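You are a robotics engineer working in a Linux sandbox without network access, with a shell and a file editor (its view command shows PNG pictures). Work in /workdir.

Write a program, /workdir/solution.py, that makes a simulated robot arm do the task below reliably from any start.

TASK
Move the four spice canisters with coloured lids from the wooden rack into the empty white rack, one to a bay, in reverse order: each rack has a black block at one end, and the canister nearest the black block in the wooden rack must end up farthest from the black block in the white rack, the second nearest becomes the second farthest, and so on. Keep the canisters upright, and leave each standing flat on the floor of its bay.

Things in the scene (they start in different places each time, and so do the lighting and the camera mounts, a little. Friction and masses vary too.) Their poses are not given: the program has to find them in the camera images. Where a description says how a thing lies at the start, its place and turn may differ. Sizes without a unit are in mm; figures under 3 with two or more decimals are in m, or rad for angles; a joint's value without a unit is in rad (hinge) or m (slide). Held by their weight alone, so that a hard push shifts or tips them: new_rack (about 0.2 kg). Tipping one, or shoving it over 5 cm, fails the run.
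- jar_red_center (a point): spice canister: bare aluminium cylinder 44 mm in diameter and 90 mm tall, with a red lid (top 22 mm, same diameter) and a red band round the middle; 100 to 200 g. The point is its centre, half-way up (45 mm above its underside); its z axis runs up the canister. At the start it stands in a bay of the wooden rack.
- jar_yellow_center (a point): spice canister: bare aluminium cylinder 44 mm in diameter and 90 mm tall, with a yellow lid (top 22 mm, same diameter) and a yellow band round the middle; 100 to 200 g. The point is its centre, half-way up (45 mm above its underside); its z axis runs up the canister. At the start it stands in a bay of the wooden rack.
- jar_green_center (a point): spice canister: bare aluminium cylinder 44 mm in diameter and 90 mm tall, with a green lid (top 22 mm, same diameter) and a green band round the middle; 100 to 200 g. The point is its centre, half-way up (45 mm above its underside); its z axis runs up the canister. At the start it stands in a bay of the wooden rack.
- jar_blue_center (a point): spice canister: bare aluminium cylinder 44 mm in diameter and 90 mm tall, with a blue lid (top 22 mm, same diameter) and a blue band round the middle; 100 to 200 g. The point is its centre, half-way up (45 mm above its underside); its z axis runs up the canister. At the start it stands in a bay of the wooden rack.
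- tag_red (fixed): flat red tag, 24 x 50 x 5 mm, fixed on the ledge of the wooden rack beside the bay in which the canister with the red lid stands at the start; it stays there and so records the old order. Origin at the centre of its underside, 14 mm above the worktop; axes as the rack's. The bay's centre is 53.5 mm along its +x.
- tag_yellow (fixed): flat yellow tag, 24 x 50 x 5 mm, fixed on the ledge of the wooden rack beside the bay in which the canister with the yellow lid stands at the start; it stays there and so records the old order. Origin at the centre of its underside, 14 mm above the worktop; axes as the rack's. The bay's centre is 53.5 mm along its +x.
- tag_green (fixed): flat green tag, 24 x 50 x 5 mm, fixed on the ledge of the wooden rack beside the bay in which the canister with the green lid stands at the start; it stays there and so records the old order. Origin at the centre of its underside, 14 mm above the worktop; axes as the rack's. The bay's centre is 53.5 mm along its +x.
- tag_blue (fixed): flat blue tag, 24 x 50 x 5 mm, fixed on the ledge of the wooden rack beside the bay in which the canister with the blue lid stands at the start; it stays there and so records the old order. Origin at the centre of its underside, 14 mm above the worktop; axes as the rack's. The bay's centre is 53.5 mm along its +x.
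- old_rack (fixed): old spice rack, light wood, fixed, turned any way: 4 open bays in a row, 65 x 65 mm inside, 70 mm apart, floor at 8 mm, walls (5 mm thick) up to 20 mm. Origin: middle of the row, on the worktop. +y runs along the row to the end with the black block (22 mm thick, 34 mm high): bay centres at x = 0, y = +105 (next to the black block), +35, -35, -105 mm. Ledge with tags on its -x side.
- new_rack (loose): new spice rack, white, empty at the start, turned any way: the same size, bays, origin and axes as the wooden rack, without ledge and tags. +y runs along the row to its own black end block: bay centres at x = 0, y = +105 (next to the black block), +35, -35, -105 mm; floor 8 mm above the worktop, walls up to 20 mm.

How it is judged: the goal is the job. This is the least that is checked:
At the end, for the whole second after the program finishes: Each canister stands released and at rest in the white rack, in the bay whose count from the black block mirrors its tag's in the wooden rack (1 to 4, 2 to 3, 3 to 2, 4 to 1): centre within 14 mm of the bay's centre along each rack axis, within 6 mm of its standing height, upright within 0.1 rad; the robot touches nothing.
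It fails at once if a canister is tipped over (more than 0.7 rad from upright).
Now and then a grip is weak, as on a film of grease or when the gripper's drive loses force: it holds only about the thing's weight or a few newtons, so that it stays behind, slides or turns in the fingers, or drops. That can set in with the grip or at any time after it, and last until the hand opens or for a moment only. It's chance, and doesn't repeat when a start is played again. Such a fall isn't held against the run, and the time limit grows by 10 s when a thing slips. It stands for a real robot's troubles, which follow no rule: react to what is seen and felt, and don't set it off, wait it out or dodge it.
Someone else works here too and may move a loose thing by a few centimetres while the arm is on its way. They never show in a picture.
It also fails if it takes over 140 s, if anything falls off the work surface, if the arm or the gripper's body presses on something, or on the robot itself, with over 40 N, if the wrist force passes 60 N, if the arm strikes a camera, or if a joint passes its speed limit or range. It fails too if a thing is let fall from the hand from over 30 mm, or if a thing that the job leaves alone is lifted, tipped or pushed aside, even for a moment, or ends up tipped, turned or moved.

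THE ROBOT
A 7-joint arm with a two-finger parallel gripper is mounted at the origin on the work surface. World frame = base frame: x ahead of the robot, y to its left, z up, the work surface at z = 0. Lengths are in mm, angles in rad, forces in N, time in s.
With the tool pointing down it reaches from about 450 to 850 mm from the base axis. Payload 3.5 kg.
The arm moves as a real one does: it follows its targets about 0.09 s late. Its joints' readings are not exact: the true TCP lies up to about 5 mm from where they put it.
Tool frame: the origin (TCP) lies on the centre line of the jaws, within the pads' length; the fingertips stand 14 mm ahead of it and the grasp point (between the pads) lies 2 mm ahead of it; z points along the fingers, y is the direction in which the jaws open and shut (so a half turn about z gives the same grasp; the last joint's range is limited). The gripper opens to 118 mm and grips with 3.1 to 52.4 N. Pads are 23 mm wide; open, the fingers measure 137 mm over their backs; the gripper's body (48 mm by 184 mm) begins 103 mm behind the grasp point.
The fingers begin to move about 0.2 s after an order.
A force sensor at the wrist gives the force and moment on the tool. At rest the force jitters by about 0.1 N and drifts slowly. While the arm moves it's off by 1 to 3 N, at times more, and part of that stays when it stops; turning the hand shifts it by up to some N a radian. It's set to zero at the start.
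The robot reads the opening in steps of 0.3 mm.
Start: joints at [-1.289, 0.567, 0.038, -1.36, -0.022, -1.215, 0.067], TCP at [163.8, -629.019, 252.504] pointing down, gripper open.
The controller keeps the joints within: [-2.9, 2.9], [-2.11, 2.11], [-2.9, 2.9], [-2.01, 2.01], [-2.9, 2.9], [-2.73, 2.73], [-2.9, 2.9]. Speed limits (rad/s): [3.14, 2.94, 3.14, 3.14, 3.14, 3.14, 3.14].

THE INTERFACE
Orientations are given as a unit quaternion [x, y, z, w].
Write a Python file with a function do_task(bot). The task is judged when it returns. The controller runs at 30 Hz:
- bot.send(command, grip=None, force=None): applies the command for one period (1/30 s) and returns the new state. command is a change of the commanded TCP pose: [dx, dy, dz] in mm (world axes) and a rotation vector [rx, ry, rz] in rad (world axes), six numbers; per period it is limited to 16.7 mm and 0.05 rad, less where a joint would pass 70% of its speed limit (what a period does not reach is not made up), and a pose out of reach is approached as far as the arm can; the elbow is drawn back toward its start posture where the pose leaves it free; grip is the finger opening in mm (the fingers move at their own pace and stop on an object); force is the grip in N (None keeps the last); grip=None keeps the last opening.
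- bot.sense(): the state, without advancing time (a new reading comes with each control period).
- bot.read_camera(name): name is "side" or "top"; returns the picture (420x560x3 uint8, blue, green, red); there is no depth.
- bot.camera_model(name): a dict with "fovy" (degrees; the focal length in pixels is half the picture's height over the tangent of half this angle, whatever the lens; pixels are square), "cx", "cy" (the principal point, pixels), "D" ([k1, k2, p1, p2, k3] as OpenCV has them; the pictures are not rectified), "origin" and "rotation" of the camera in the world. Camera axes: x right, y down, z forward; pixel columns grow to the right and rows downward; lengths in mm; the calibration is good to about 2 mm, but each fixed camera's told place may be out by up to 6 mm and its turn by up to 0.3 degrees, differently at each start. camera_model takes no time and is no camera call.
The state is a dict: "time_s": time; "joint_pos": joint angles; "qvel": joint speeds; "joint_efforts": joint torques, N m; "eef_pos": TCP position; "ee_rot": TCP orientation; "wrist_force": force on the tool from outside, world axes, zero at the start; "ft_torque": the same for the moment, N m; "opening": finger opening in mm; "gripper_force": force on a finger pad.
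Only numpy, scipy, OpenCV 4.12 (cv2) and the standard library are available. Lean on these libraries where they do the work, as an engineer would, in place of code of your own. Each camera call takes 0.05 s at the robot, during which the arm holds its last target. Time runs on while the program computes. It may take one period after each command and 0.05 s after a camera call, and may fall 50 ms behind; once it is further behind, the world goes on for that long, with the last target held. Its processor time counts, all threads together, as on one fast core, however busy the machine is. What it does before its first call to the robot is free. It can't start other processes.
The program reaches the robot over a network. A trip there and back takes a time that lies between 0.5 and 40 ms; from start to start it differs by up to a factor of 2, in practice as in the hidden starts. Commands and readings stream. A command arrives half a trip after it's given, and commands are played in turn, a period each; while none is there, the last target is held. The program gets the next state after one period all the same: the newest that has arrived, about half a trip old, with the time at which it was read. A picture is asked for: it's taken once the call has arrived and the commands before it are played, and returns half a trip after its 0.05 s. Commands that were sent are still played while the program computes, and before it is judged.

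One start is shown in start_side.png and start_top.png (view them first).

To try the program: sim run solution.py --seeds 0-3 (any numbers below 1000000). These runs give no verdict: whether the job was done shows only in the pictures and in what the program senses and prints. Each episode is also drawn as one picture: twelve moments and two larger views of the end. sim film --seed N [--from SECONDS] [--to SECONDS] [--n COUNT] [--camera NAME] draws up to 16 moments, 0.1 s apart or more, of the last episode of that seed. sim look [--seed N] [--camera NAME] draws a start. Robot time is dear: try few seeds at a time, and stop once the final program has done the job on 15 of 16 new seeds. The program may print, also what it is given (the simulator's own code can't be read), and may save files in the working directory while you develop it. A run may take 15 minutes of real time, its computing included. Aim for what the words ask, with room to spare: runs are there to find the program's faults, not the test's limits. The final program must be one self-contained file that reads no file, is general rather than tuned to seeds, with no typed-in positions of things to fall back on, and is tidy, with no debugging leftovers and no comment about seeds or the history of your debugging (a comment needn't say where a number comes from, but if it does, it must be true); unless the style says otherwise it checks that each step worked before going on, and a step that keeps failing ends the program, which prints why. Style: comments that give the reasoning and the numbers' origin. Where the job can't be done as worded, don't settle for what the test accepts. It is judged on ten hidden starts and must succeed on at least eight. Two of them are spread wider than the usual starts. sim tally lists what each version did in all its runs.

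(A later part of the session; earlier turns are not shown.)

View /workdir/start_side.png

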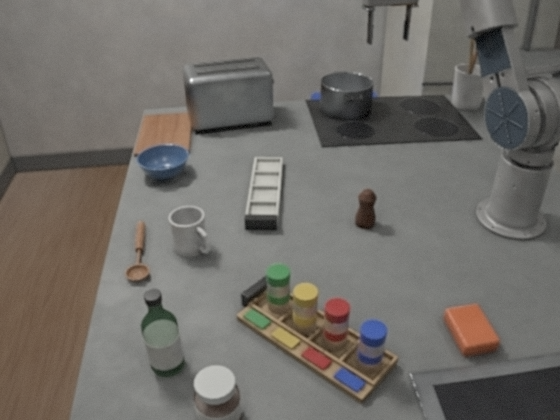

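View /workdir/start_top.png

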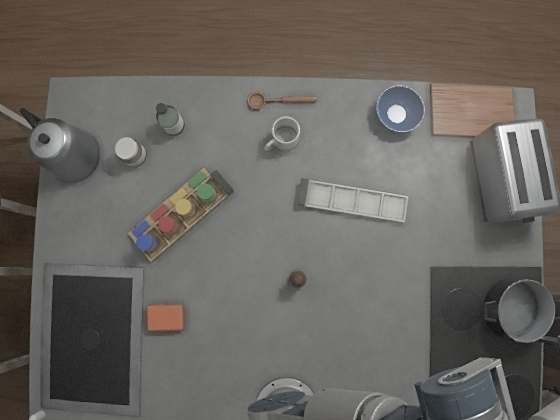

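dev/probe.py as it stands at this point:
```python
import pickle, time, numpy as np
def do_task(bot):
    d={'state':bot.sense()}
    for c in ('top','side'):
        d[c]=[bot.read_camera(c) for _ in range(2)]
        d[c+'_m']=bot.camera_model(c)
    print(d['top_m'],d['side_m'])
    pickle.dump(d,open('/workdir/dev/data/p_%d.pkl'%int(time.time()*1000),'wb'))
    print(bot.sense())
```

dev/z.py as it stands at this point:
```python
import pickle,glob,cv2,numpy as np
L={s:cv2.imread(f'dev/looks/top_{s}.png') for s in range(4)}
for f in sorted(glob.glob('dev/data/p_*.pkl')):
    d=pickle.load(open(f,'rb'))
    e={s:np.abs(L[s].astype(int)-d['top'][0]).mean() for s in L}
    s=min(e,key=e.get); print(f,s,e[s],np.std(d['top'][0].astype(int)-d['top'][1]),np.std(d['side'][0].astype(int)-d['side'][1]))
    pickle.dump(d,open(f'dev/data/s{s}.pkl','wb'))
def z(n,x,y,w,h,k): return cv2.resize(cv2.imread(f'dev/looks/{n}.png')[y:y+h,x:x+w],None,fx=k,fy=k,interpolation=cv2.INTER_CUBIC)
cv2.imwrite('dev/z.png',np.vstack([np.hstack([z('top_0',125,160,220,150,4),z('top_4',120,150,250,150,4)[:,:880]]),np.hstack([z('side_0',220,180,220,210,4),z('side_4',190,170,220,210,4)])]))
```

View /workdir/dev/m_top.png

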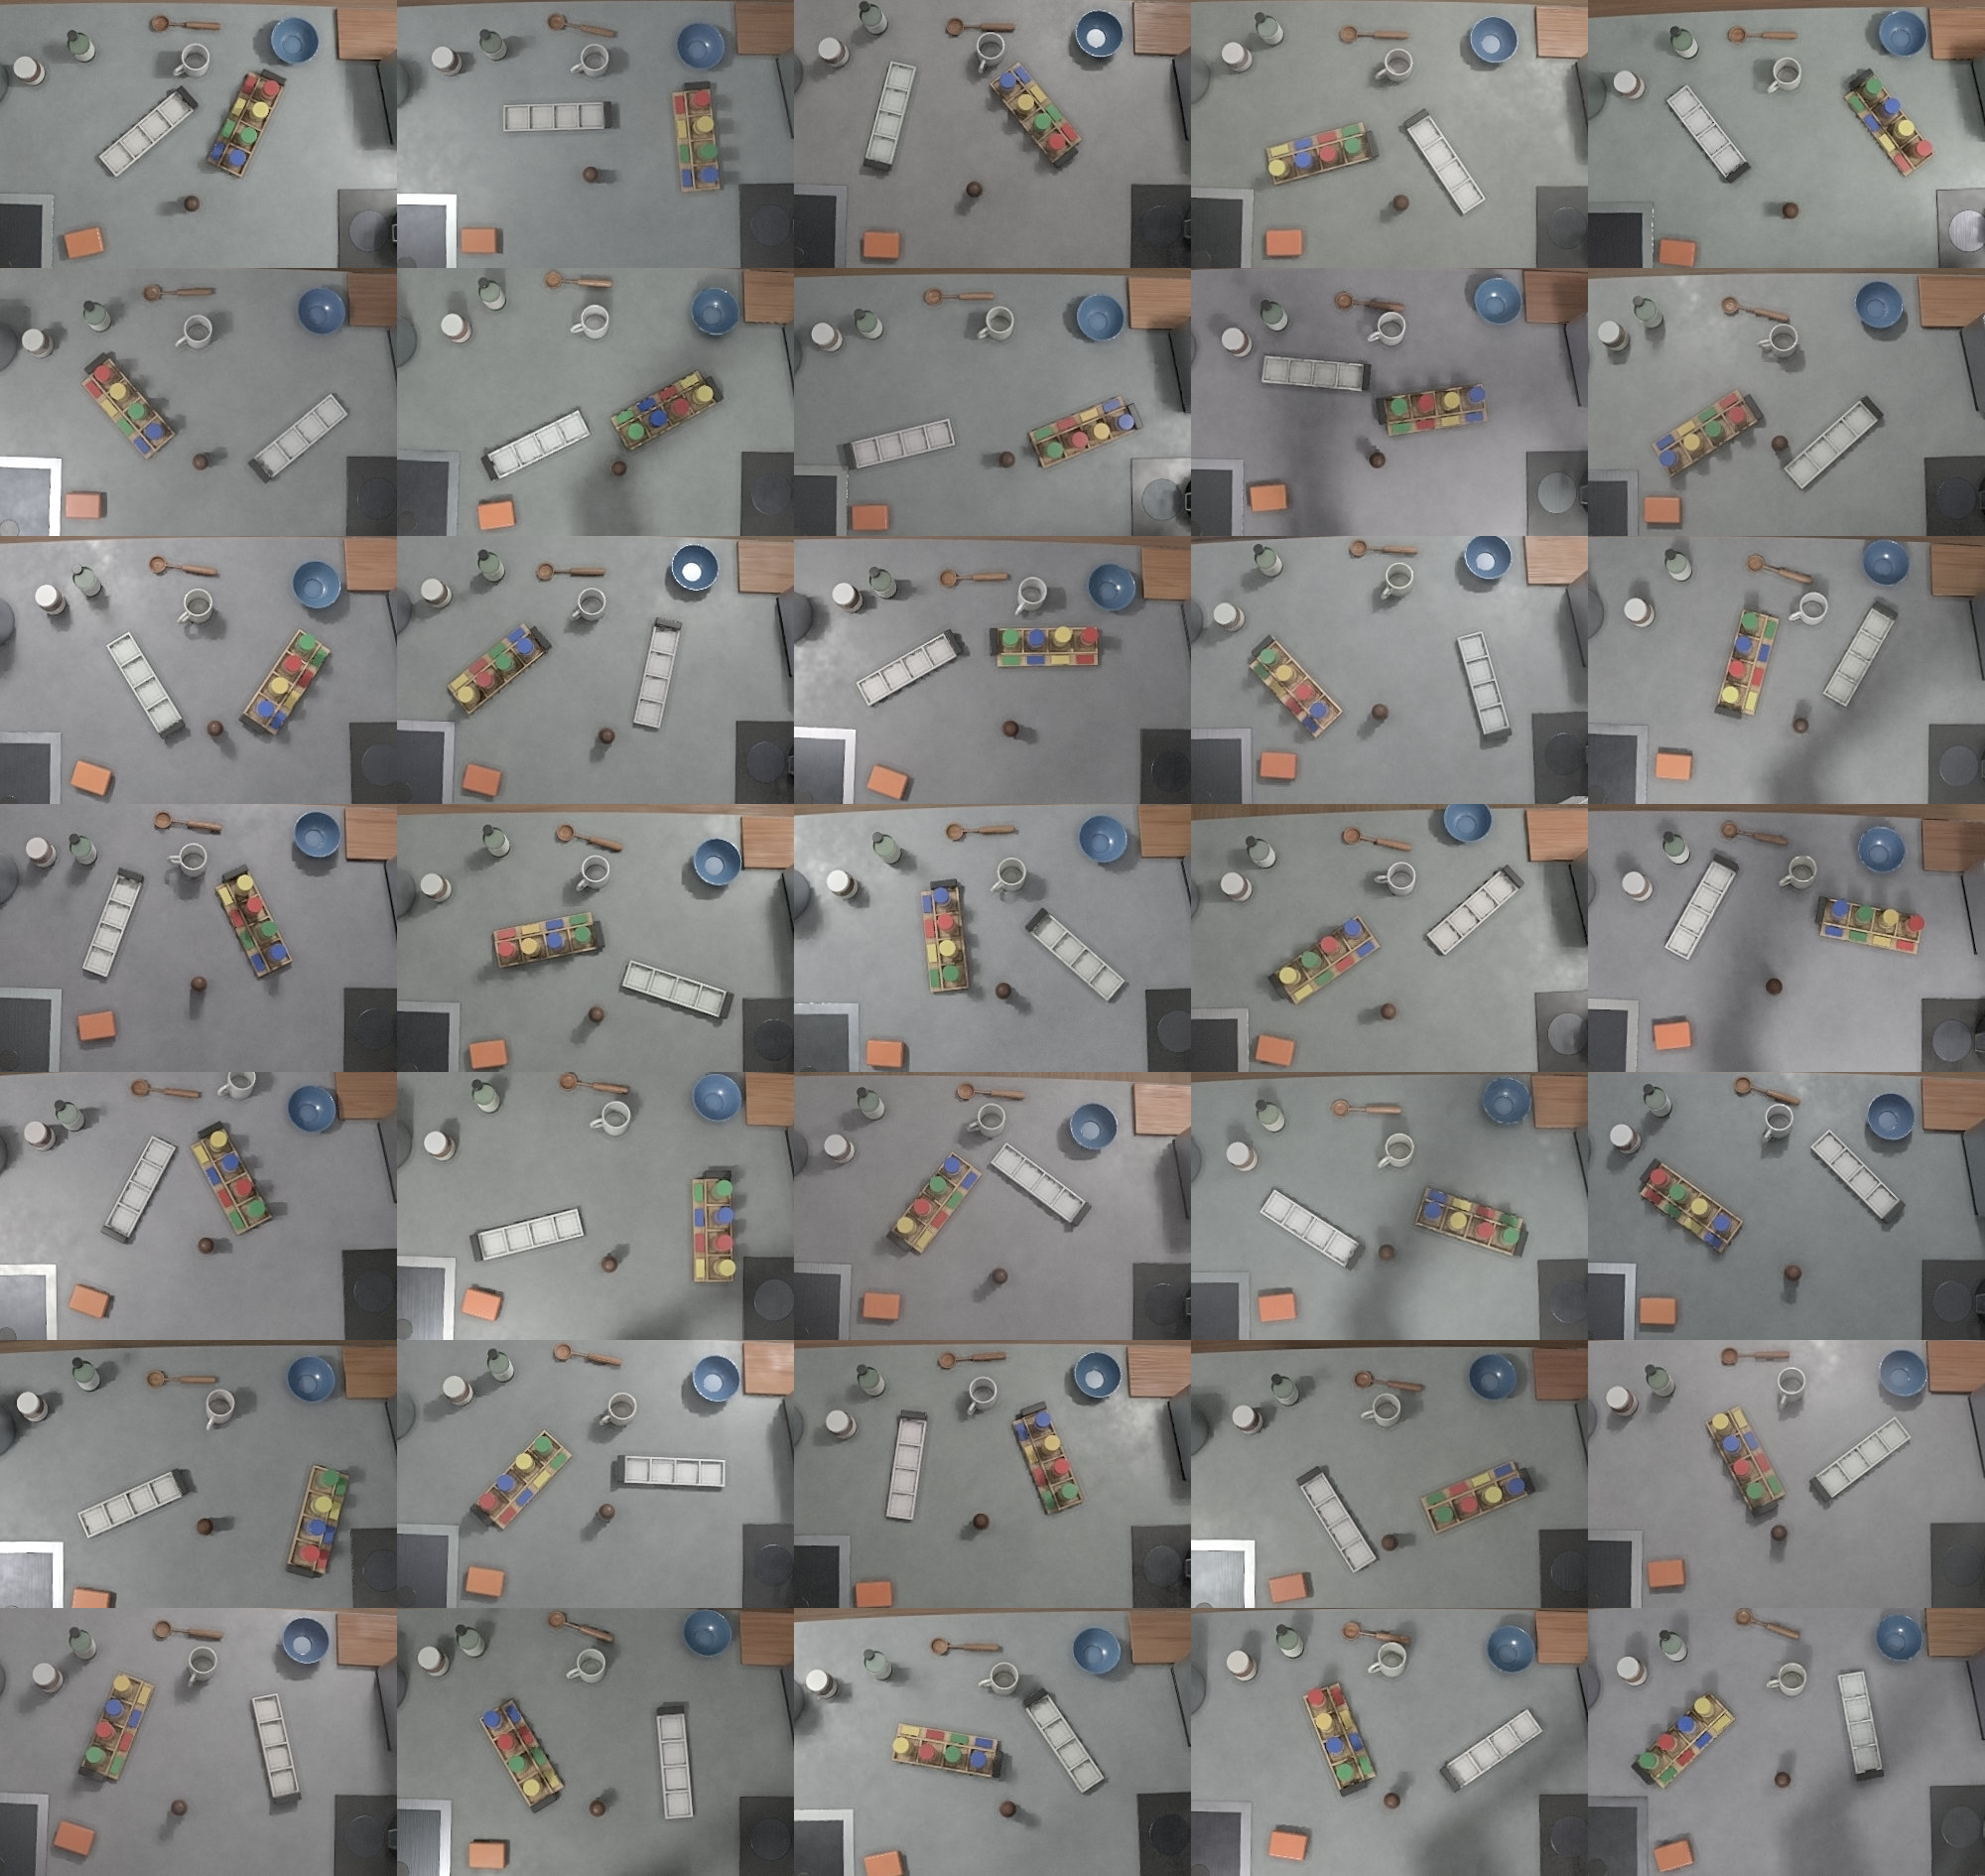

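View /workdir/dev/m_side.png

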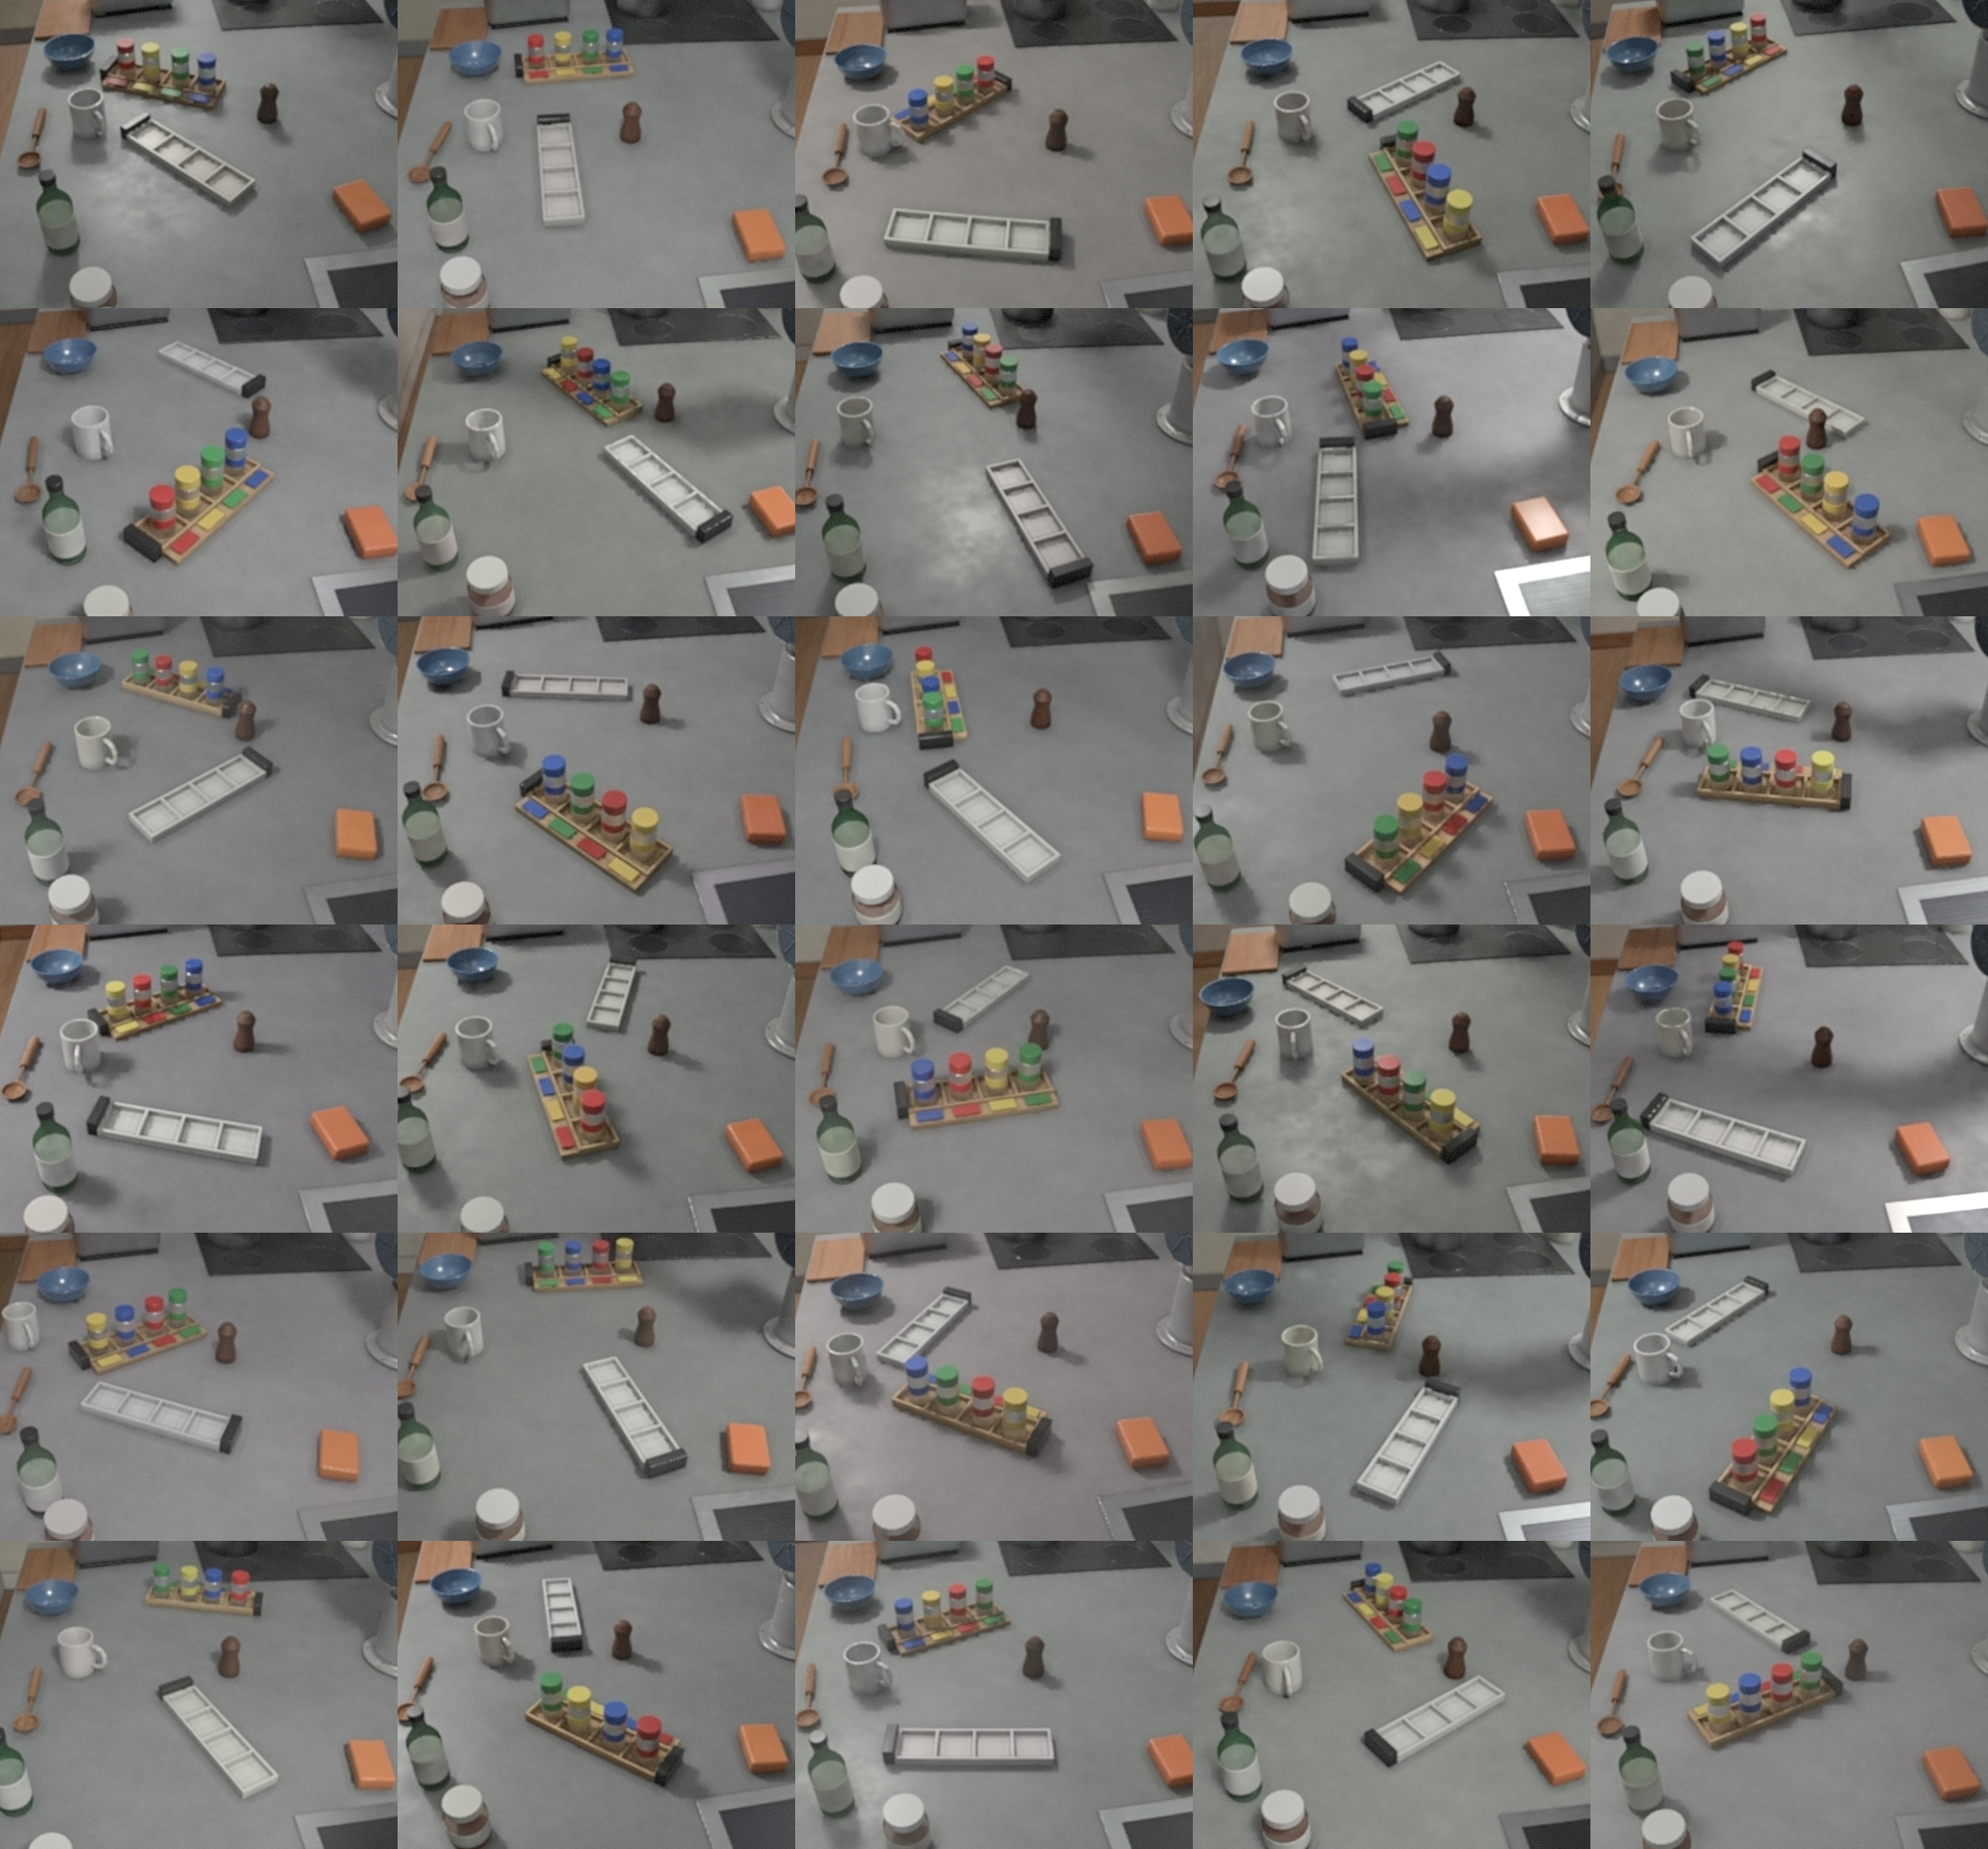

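```bash
cd /workdir; sed -i '/print/d' dev/probe.py; sim run dev/probe.py --seeds 4-15 | tail -1; cat > dev/name.py <<'E'
import pickle,glob,cv2,numpy as np,os
L={s:cv2.imread(f'dev/looks/top_{s}.png') for s in range(20)}
for f in sorted(glob.glob('dev/data/p_*.pkl')):
    d=pickle.load(open(f,'rb'))
    e={s:np.abs(L[s].astype(int)-d['top'][0]).mean() for s in L}
    s=min(e,key=e.get); os.rename(f,f'dev/data/s{s}.pkl')
E
python3 dev/name.py; ls dev/data
cat > dev/vis.py <<'E'
import cv2
import numpy as np
from functools import cached_property
from scipy.optimize import least_squares, minimize
from scipy.spatial.transform import Rotation

COLOURS = ("red", "yellow", "green", "blue")
JAR_R, JAR_H, LID_H = 22.0, 90.0, 22.0
BAND = (32.0, 52.0)
FLOOR_Z, WALL_Z, BLOCK_Z = 8.0, 20.0, 34.0
LID_Z = FLOOR_Z + JAR_H
BAY_Y = np.array([105.0, 35.0, -35.0, -105.0])
BLOCK_Y = 153.5
TAG_X, TAG_Z = -53.5, 19.0
UP = np.array([0.0, 0.0, 1.0])
AREA = np.array([[150.0, -620.0], [950.0, 620.0]])


def at_height(xy, z):
    xy = np.asarray(xy, float)
    return np.concatenate([xy, np.full(xy.shape[:-1] + (1,), z)], axis=-1)


def heading(angle):
    return np.array([np.cos(angle), np.sin(angle)])


def to_world(pose, local):
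    """Points given in a rack's frame, for a rack pose (x, y, yaw)."""
    return pose[:2] + np.asarray(local) @ np.array([heading(pose[2]), heading(pose[2] + np.pi / 2)])


class Camera:
    def __init__(self, model, correction=np.zeros(6)):
        focal = 210.0 / np.tan(np.radians(model["fovy"]) / 2)
        self.K = np.array([[focal, 0, model["cx"]], [0, focal, model["cy"]], [0, 0, 1]])
        self.D = np.asarray(model["D"], float)
        self.origin = model["origin"] + correction[:3]
        self.R = (Rotation.from_rotvec(correction[3:]) * Rotation.from_quat(model["rotation"])).as_matrix()

    def project(self, points):
        local = (np.reshape(points, (-1, 3)) - self.origin) @ self.R
        pixels = cv2.projectPoints(local, np.zeros(3), np.zeros(3), self.K, self.D)[0]
        return pixels.reshape(np.shape(points)[:-1] + (2,))

    def back_project(self, pixel, z):
        flat = cv2.undistortPoints(np.reshape(pixel, (1, 1, 2)).astype(float), self.K, self.D)
        ray = self.R @ np.append(flat, 1.0)
        return self.origin + ray * (z - self.origin[2]) / ray[2]

    def plan(self, image, z, box, step):
        corner = np.append(box[0], z) - self.origin
        to_camera = self.R.T @ np.column_stack([[step, 0, 0], [0, step, 0], corner])
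        size = tuple(int(n) for n in (box[1] - box[0]) / step)
        maps = cv2.initUndistortRectifyMap(self.K, self.D, np.linalg.inv(to_camera), np.eye(3), size, cv2.CV_32FC1)
        return cv2.remap(image, *maps, cv2.INTER_LINEAR)


def disc(size):
    return cv2.getStructuringElement(cv2.MORPH_ELLIPSE, (size, size))


def blur(image, sigma):
    return cv2.GaussianBlur(image, (0, 0), sigma)


def sample(image, pixels):
    return cv2.remap(image, np.float32(pixels).reshape(1, -1, 2), None, cv2.INTER_CUBIC).ravel()


class Picture:
    def __init__(self, camera, image):
        self.camera = camera
        self.image = np.float32(image)

    @cached_property
    def tone(self):
        return np.log(blur(self.image.mean(axis=2), 0.6) + 10.0)

    @cached_property
    def walls(self):
        ridge = cv2.morphologyEx(self.tone, cv2.MORPH_TOPHAT, disc(5))
        b, g, r = cv2.split(blur(self.image, 1.0))
        grey = np.clip(2.0 - np.abs(r - b) / (g + 10.0) / 0.15, 0, 1)
        return blur(np.tanh(ridge / 0.15) * grey, 0.7)

    @cached_property
    def dark(self):
        return np.clip(cv2.morphologyEx(self.tone, cv2.MORPH_BLACKHAT, np.ones((31, 31), np.uint8)) / 0.5, 0, 1)

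    @cached_property
    def chroma(self):
        b, g, r = cv2.split(self.image / np.median(self.image[::8, ::8]))
        maps = (np.minimum(r - g, r - 2 * g + b), np.minimum(2 * g - r - b, r - b),
                1.5 * np.minimum(g - r, g - b), b - np.maximum(g, r))
        return {c: np.maximum(m, 0) for c, m in zip(COLOURS, maps)}


def match_shapes(feature, shapes, anchor, reach):
    """shapes: list of (pixels, value)."""
    pixels = np.vstack([p for p, _ in shapes])
    low = np.floor(pixels.min(axis=0)).astype(int) - 5
    size = np.ceil(pixels.max(axis=0)).astype(int) + 6 - low
    fine = np.zeros(size[::-1] * 8, np.float32)
    for points, value in shapes:
        cv2.fillConvexPoly(fine, cv2.convexHull(np.int32(np.round((points - low + 0.5) * 8 - 0.5))), value)
    template = cv2.resize(fine, tuple(size), interpolation=cv2.INTER_AREA)
    window = cv2.getRectSubPix(feature, tuple(size + 2 * reach), tuple(low + (size - 1) / 2))
    template, window = (blur(i, 0.8) - blur(i, 1.6) for i in (template, window))
    response = cv2.matchTemplate(window, template, cv2.TM_CCORR) / np.sum(template ** 2)
    _, strength, _, (u, v) = cv2.minMaxLoc(response[1:-1, 1:-1].copy())
    u, v = u + 1, v + 1
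    offset = [(a - c) / (2 * min(a - 2 * b + c, -1e-6)) for a, b, c in (response[v, u - 1:u + 2], response[v - 1:v + 2, u])]
    patch = window[v:v + size[1], u:u + size[0]]
    likeness = strength * np.linalg.norm(template) / (np.linalg.norm(patch) + 1e-6)
    return anchor + np.array([u, v]) - reach + np.clip(offset, -1, 1), strength, likeness


RIM = JAR_R * at_height(heading(np.linspace(0, 2 * np.pi, 24, endpoint=False)).T, 0.0)


def sight_jar(picture, colour, lid, reach):
    def section(low, high):
        return picture.camera.project(np.vstack([lid + RIM + UP * (h - JAR_H) for h in (low, high)]))
    shapes = [(section(*BAND), 0.5), (section(BAND[1], JAR_H), 0.0),
              (section(JAR_H - LID_H, JAR_H), 0.7), (section(JAR_H, JAR_H), 1.0)]
    return match_shapes(picture.chroma[colour], shapes, picture.camera.project(lid), reach)


def search_jar(top, colour):
    step = 3.0
    plan = np.clip(top.camera.plan(top.chroma[colour], LID_Z, AREA, step) / 0.3, 0, 1)
    inner, outer = disc(13), disc(29) - np.pad(disc(21), 4)
    score = cv2.filter2D(plan, -1, inner / inner.sum()) - cv2.filter2D(plan, -1, outer / outer.sum())
    rows, cols = np.nonzero((score == cv2.dilate(score, disc(9))) & (score > 0.25))
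    order = np.argsort(-score[rows, cols])[:4]
    return [at_height(AREA[0] + step * np.array([cols[i], rows[i]]), LID_Z) for i in order]


def grid_points(xs, ys):
    return np.array([(x, y) for x in xs for y in ys], float)


WALL_POINTS = np.vstack([grid_points((-35, 35), np.arange(-140, 141, 5)), grid_points(np.arange(-30, 31, 5), (-140, -70, 0, 70))])
PLAIN_POINTS = np.vstack([grid_points((-47, 47), np.arange(-140, 141, 10)), grid_points(np.arange(-30, 31, 10), (-152,)),
                          grid_points((-12, 0, 12), np.add.outer(BAY_Y, (-12, 0, 12)).ravel())])
BLOCK_POINTS = grid_points(np.arange(-30, 31, 10), (BLOCK_Y - 4, BLOCK_Y + 4))
BLOCK_WEIGHT = 0.15


def search_rack(pictures, box, yaws, step=3.0):
    half = int(175 / step)
    box = box + np.array([[-half * step], [half * step]])
    walls = blur(sum(p.camera.plan(p.walls, WALL_Z, box, step) for p in pictures), 0.7)
    dark = sum(p.camera.plan(p.dark, BLOCK_Z, box, step) for p in pictures)
    best = (-np.inf, None)
    for yaw in yaws:
        def stencil(points):
            cells = np.round(to_world(np.array([0, 0, yaw]), points) / step).astype(int) + half
            image = np.zeros((2 * half + 1, 2 * half + 1), np.float32)
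            np.add.at(image, (cells[:, 1], cells[:, 0]), 1 / len(points))
            return image
        score = (cv2.matchTemplate(walls, stencil(WALL_POINTS) - stencil(PLAIN_POINTS), cv2.TM_CCORR)
                 + BLOCK_WEIGHT * cv2.matchTemplate(dark, stencil(BLOCK_POINTS), cv2.TM_CCORR))
        _, value, _, cell = cv2.minMaxLoc(score)
        if value > best[0]:
            best = (value, np.append(box[0] + step * (np.array(cell) + half), yaw))
    return best[1]


def wall_contrast(picture, pose, points=WALL_POINTS):
    return sample(picture.walls, picture.camera.project(at_height(to_world(pose, points), WALL_Z))).mean()


def refine_rack(pictures, pose):
    fit = minimize(lambda p: -sum(wall_contrast(picture, p * (1, 1, 0.01)) for picture in pictures), pose * (1, 1, 100),
                   method="Nelder-Mead", options=dict(initial_simplex=pose * (1, 1, 100) + 2 * np.eye(4, 3), xatol=0.1, fatol=1e-3))
    pose = fit.x * (1, 1, 0.01)
    return pose, [wall_contrast(p, pose) - wall_contrast(p, pose, PLAIN_POINTS) for p in pictures]
E
cat > dev/t1.py <<'E'
import sys,pickle,time; sys.path.insert(0,'dev')
from vis import *
np.set_printoptions(precision=2,suppress=True,linewidth=200)
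tiles=[]
for s in range(16):
    d=pickle.load(open(f'dev/data/s{s}.pkl','rb'))
    P=[Picture(Camera(d[c+'_m']),np.mean(d[c],0)) for c in('top','side')]
    t=time.process_time()
    r=search_rack(P[:1],AREA,np.radians(np.arange(0,360,4)),4.0); r,q=refine_rack(P[:1],r)
    r2=search_rack(P[1:],r[:2]+[[-24],[24]],r[2:]); r2,q2=refine_rack(P[1:],r2)
    print(s,'rack',r,np.array(q+q2),(r2-r)*[1,1,57],'r',np.linalg.norm(to_world(r,grid_points([0],BAY_Y)),axis=1).round(),round(time.process_time()-t,2))
    for c in COLOURS:
        o=[]
        for l in search_jar(P[0],c):
            a=sight_jar(P[0],c,l,3); l=P[0].camera.back_project(a[0],LID_Z); b=sight_jar(P[1],c,l,10)
            o.append((a[2]+b[2],l[:2],np.array([*a[1:],*b[1:]]),P[1].camera.back_project(b[0],LID_Z)[:2]-l[:2]))
        o.sort(key=lambda x:-x[0]); print('   ',c.ljust(6),*o[0][1:],round(np.linalg.norm(o[0][1])),'| next',[x[2] for x in o[1:2]])
    if s in(0,4,6,8): tiles.append(np.hstack([p.walls for p in P]+[P[0].dark])*255)
cv2.imwrite('dev/z.png',np.vstack(tiles))
E
python3 dev/t1.py
```

View /workdir/dev/z.png

```text
12 run
m.pkl
s0.pkl
s1.pkl
s10.pkl
s11.pkl
s12.pkl
s13.pkl
s14.pkl
s15.pkl
s2.pkl
s3.pkl
s4.pkl
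s5.pkl
s6.pkl
s7.pkl
s8.pkl
s9.pkl
0 rack [466.45 -88.36   1.44] [0.68 0.32] [-5.42  6.26  0.44] r [370. 440. 510. 580.] 0.21
    red    [453.1  138.26] [0.22 0.69 0.19 0.53] [-5.93  1.45] 474 | next [array([0.08, 0.22, 0.04, 0.14])]
    yellow [440.6  282.41] [0.15 0.65 0.1  0.45] [-5.25  0.14] 523 | next [array([0.07, 0.26, 0.06, 0.18])]
    green  [449.54 213.2 ] [0.25 0.69 0.15 0.5 ] [-8.45  1.76] 498 | next [array([0.1 , 0.29, 0.04, 0.12])]
    blue   [430.72 353.25] [0.16 0.61 0.16 0.51] [-5.67  0.8 ] 557 | next [array([0.02, 0.24, 0.02, 0.19])]
1 rack [451.55 337.31   5.71] [0.53 0.59] [ 4.26 -9.18 -0.09] r [663. 597. 531. 467.] 0.2
    red    [ 491.38 -154.55] [0.25 0.69 0.2  0.45] [ 6.22 -5.19] 515 | next [array([0.09, 0.23, 0.12, 0.26])]
    yellow [ 470.   -219.72] [0.14 0.66 0.1  0.35] [ 3.98 -4.63] 519 | next [array([0.05, 0.23, 0.04, 0.13])]
    green  [533.74 -27.93] [0.27 0.68 0.22 0.57] [ 4.   -0.73] 534 | next [array([0.11, 0.26, 0.08, 0.2 ])]
    blue   [514.88 -86.75] [0.23 0.66 0.16 0.46] [ 4.55 -4.13] 522 | next [array([0.02, 0.19, 0.03, 0.26])]
2 rack [ 567.56 -210.31    3.49] [0.66 0.21] [ 3.49 12.09  0.15] r [678. 628. 583. 543.] 0.2
    red    [531.62 214.15] [0.19 0.58 0.19 0.51] [2.84 9.87] 573 | next [array([0.1 , 0.27, 0.06, 0.15])]
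    yellow [458.5 332.5] [0.09 0.56 0.1  0.55] [2.54 7.44] 566 | next []
    green  [568.01 156.76] [0.25 0.63 0.16 0.5 ] [2.67 8.92] 589 | next [array([0.13, 0.3 , 0.06, 0.18])]
    blue   [490.2  272.44] [0.24 0.6  0.14 0.46] [1.78 8.83] 561 | next [array([0.02, 0.28, 0.01, 0.19])]
3 rack [567.15 101.43   4.15] [0.59 0.31] [-0.52  2.44 -0.29] r [657. 602. 551. 504.] 0.19
    red    [470.5  -26.14] [0.22 0.71 0.2  0.52] [-1.72  2.93] 471 | next [array([0.07, 0.25, 0.06, 0.24])]
    yellow [ 541.73 -153.44] [0.08 0.52 0.11 0.51] [ 1.91 -1.69] 563 | next [array([0.03, 0.21, 0.01, 0.08])]
    green  [ 572.78 -211.39] [0.26 0.7  0.16 0.45] [-0.55  0.08] 611 | next [array([0.11, 0.34, 0.01, 0.07])]
    blue   [508.52 -89.29] [0.17 0.63 0.14 0.51] [-1.93  1.43] 516 | next [array([0.08, 0.37, 0.01, 0.07])]
4 rack [ 506.17 -112.84    4.23] [0.57 0.28] [7.07 5.   0.87] r [621. 553. 485. 418.] 0.19
    red    [469.6  384.26] [0.2  0.58 0.16 0.59] [5.19 4.51] 607 | next [array([0.1 , 0.28, 0.01, 0.06])]
    yellow [501.64 325.07] [0.1  0.47 0.07 0.48] [5.89 6.38] 598 | next []
    green  [540.94 264.85] [0.14 0.37 0.11 0.51] [2.66 2.57] 602 | next [array([0.02, 0.18, 0.02, 0.18])]
    blue   [570.91 208.41] [0.11 0.32 0.11 0.54] [3.24 4.42] 608 | next []
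5 rack [615.02 201.4    3.42] [0.53 0.46] [0.61 1.04 0.3 ] r [652. 647. 649. 659.] 0.19
    red    [ 374.3  -276.65] [0.22 0.68 0.2  0.53] [4.57 4.89] 465 | next [array([0.11, 0.35, 0.09, 0.21])]
    yellow [ 436.29 -266.78] [0.08 0.63 0.1  0.56] [3.45 6.61] 511 | next [array([0.04, 0.3 , 0.03, 0.16])]
    green  [ 573.38 -231.31] [0.25 0.69 0.17 0.53] [4.75 7.73] 618 | next [array([0.14, 0.4 , 0.08, 0.18])]
    blue   [ 508.14 -244.64] [0.19 0.63 0.15 0.53] [4.87 5.9 ] 564 | next [array([0.13, 0.4 , 0.07, 0.19])]
6 rack [ 575.51 -265.91    5.22] [0.59 0.32] [-1.2   3.14 -0.41] r [701. 655. 614. 578.] 0.19
    red    [574.75 299.41] [0.21 0.59 0.18 0.6 ] [2.44 6.62] 648 | next [array([0.09, 0.25, 0.03, 0.11])]
    yellow [524.46 244.41] [0.13 0.64 0.08 0.49] [2.42 6.32] 579 | next [array([0.05, 0.27, 0.02, 0.13])]
    green  [426.22 147.03] [0.28 0.73 0.15 0.53] [1.34 6.82] 451 | next [array([0.01, 0.21, 0.02, 0.22])]
    blue   [476.72 192.13] [0.2  0.63 0.11 0.52] [2.33 6.81] 514 | next [array([0.02, 0.25, 0.03, 0.31])]
7 rack [636.   255.94   2.02] [0.53 0.54] [3.35 2.75 0.1 ] r [581. 651. 720. 790.] 0.2
    red    [562.63 -96.26] [0.25 0.68 0.2  0.55] [3.7  5.26] 571 | next [array([0.11, 0.33, 0.12, 0.28])]
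    yellow [ 695.74 -116.58] [0.12 0.67 0.15 0.61] [4.13 3.55] 705 | next [array([0.05, 0.29, 0.03, 0.17])]
    green  [486.93 -87.26] [0.27 0.76 0.16 0.56] [4.36 6.46] 495 | next [array([0.13, 0.37, 0.12, 0.28])]
    blue   [ 624.15 -109.16] [0.25 0.77 0.16 0.56] [4.78 7.24] 634 | next [array([0.09, 0.27, 0.09, 0.23])]
8 rack [ 471.31 -239.39    5.48] [0.5  0.39] [-5.24 -9.78  0.43] r [572. 541. 518. 504.] 0.19
    red    [361.28 315.6 ] [0.18 0.68 0.08 0.38] [-4.64 -3.9 ] 480 | next [array([0.02, 0.19, 0.02, 0.24])]
    yellow [430.46 334.06] [0.11 0.63 0.08 0.51] [-2.99 -2.92] 545 | next [array([0.05, 0.31, 0.01, 0.08])]
    green  [497.52 346.33] [0.21 0.72 0.09 0.43] [-2.67 -4.71] 606 | next [array([0.1 , 0.37, 0.01, 0.12])]
    blue   [567.55 370.68] [0.13 0.66 0.08 0.44] [-2.79 -5.17] 678 | next [array([0.02, 0.2 , 0.03, 0.31])]
9 rack [587.67 219.74   2.62] [0.64 0.41] [-5.41  8.11  0.35] r [551. 601. 655. 711.] 0.19
    red    [ 467.51 -199.61] [0.18 0.69 0.16 0.53] [ 1.72 20.39] 508 | next [array([0.07, 0.23, 0.13, 0.43])]
    yellow [ 674.15 -167.18] [0.09 0.66 0.08 0.54] [-2.07 22.59] 695 | next [array([0.03, 0.24, 0.05, 0.31])]
    green  [ 540.07 -191.44] [0.24 0.63 0.19 0.56] [ 1.46 19.71] 573 | next [array([0.12, 0.3 , 0.16, 0.48])]
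    blue   [ 607.78 -181.29] [0.17 0.57 0.13 0.53] [ 0.32 21.87] 634 | next [array([0.09, 0.29, 0.1 , 0.42])]
10 rack [ 515.33 -239.43    2.14] [0.63 0.19] [-2.95 10.1   0.16] r [520. 550. 588. 631.] 0.2
    red    [534.14 241.86] [0.15 0.5  0.14 0.57] [ 1.13 10.75] 586 | next [array([0.1 , 0.28, 0.14, 0.54])]
    yellow [589.69 204.03] [0.12 0.49 0.1  0.59] [0.08 9.55] 624 | next [array([0.09, 0.32, 0.1 , 0.58])]
    green  [476.48 286.67] [0.17 0.49 0.11 0.5 ] [-0.12  9.66] 556 | next []
    blue   [647.63 158.89] [0.18 0.55 0.09 0.55] [ 0.46 10.37] 667 | next [array([0.02, 0.28, 0.03, 0.25])]
11 rack [ 377.59 -254.71    3.96] [0.55 0.28] [11.17 -4.44  0.13] r [559. 490. 421. 352.] 0.19
    red    [522.91 282.32] [0.2  0.62 0.12 0.56] [13.7  -3.11] 594 | next [array([0.1 , 0.26, 0.1 , 0.47])]
    yellow [494.94 424.45] [0.15 0.53 0.1  0.55] [13.41 -2.05] 652 | next [array([0.06, 0.18, 0.02, 0.13])]
    green  [508.64 354.68] [0.27 0.63 0.13 0.55] [11.09 -0.59] 620 | next [array([0.02, 0.27, 0.01, 0.19])]
    blue   [530.34 216.59] [0.29 0.7  0.1  0.54] [12.79 -3.65] 573 | next [array([0.03, 0.27, 0.03, 0.31])]
12 rack [555.18 149.4    3.86] [0.61 0.44] [ 0.91 -3.14  0.42] r [628. 591. 560. 537.] 0.2
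    red    [ 670.91 -191.78] [0.2  0.66 0.12 0.5 ] [ 4.94 -1.51] 698 | next [array([0.08, 0.28, 0.08, 0.32])]
    yellow [ 611.21 -161.07] [0.15 0.64 0.1  0.53] [ 4.5  -3.08] 632 | next [array([0.06, 0.28, 0.05, 0.22])]
    green  [ 541.33 -129.12] [0.28 0.72 0.1  0.48] [ 4.74 -2.14] 557 | next [array([0.13, 0.42, 0.05, 0.2 ])]
    blue   [482.35 -99.24] [0.22 0.72 0.1  0.51] [ 3.93 -2.41] 492 | next [array([0.09, 0.37, 0.05, 0.21])]
13 rack [602.85 133.25   3.16] [0.47 0.32] [-8.15 -5.49  0.05] r [605. 611. 625. 647.] 0.19
    red    [ 638.13 -277.61] [0.2  0.67 0.24 0.55] [-6.74 -0.77] 696 | next [array([0.1 , 0.32, 0.1 , 0.21])]
    yellow [ 567.61 -283.84] [0.09 0.64 0.1  0.51] [-6.67 -0.55] 635 | next [array([0.05, 0.31, 0.05, 0.21])]
    green  [ 493.51 -292.91] [0.18 0.68 0.17 0.57] [-5.33 -0.46] 574 | next [array([0.1 , 0.36, 0.07, 0.17])]
    blue   [ 431.37 -292.68] [0.17 0.64 0.15 0.55] [-7.06 -4.02] 521 | next [array([0.11, 0.42, 0.06, 0.19])]
14 rack [587.86 293.15   1.36] [0.56 0.56] [ 5.6  -5.37 -0.06] r [579. 630. 685. 742.] 0.2
    red    [ 507.57 -167.06] [0.26 0.65 0.21 0.57] [ 6.94 -1.66] 534 | next [array([0.12, 0.25, 0.21, 0.56])]
    yellow [610.71 -82.02] [0.11 0.56 0.08 0.42] [ 5.95 -2.72] 616 | next [array([0.05, 0.2 , 0.08, 0.43])]
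    green  [ 559.85 -128.04] [0.26 0.67 0.18 0.55] [ 8.22 -4.35] 574 | next [array([0.13, 0.31, 0.18, 0.54])]
    blue   [669.29 -33.46] [0.2  0.61 0.13 0.44] [ 6.84 -3.47] 670 | next [array([0.08, 0.24, 0.13, 0.44])]
15 rack [ 459.07 -135.56    5.31] [0.56 0.43] [-2.56  2.24  0.13] r [551. 502. 457. 420.] 0.19
    red    [476.31 190.17] [0.21 0.67 0.17 0.56] [-0.58  3.31] 513 | next [array([0.08, 0.23, 0.05, 0.16])]
    yellow [436.32 325.83] [0.12 0.63 0.11 0.56] [-1.24  2.57] 545 | next [array([0.05, 0.27, 0.02, 0.13])]
    green  [498.99 123.3 ] [0.2  0.66 0.1  0.45] [-1.17  2.36] 514 | next [array([0.1 , 0.29, 0.02, 0.09])]
    blue   [459.02 255.36] [0.23 0.72 0.14 0.53] [-0.76  2.75] 525 | next [array([0.02, 0.25, 0.03, 0.32])]
[ WARN:0@4.231] global loadsave.cpp:1063 imwrite_ Unsupported depth image for selected encoder is fallbacked to CV_8U.
```

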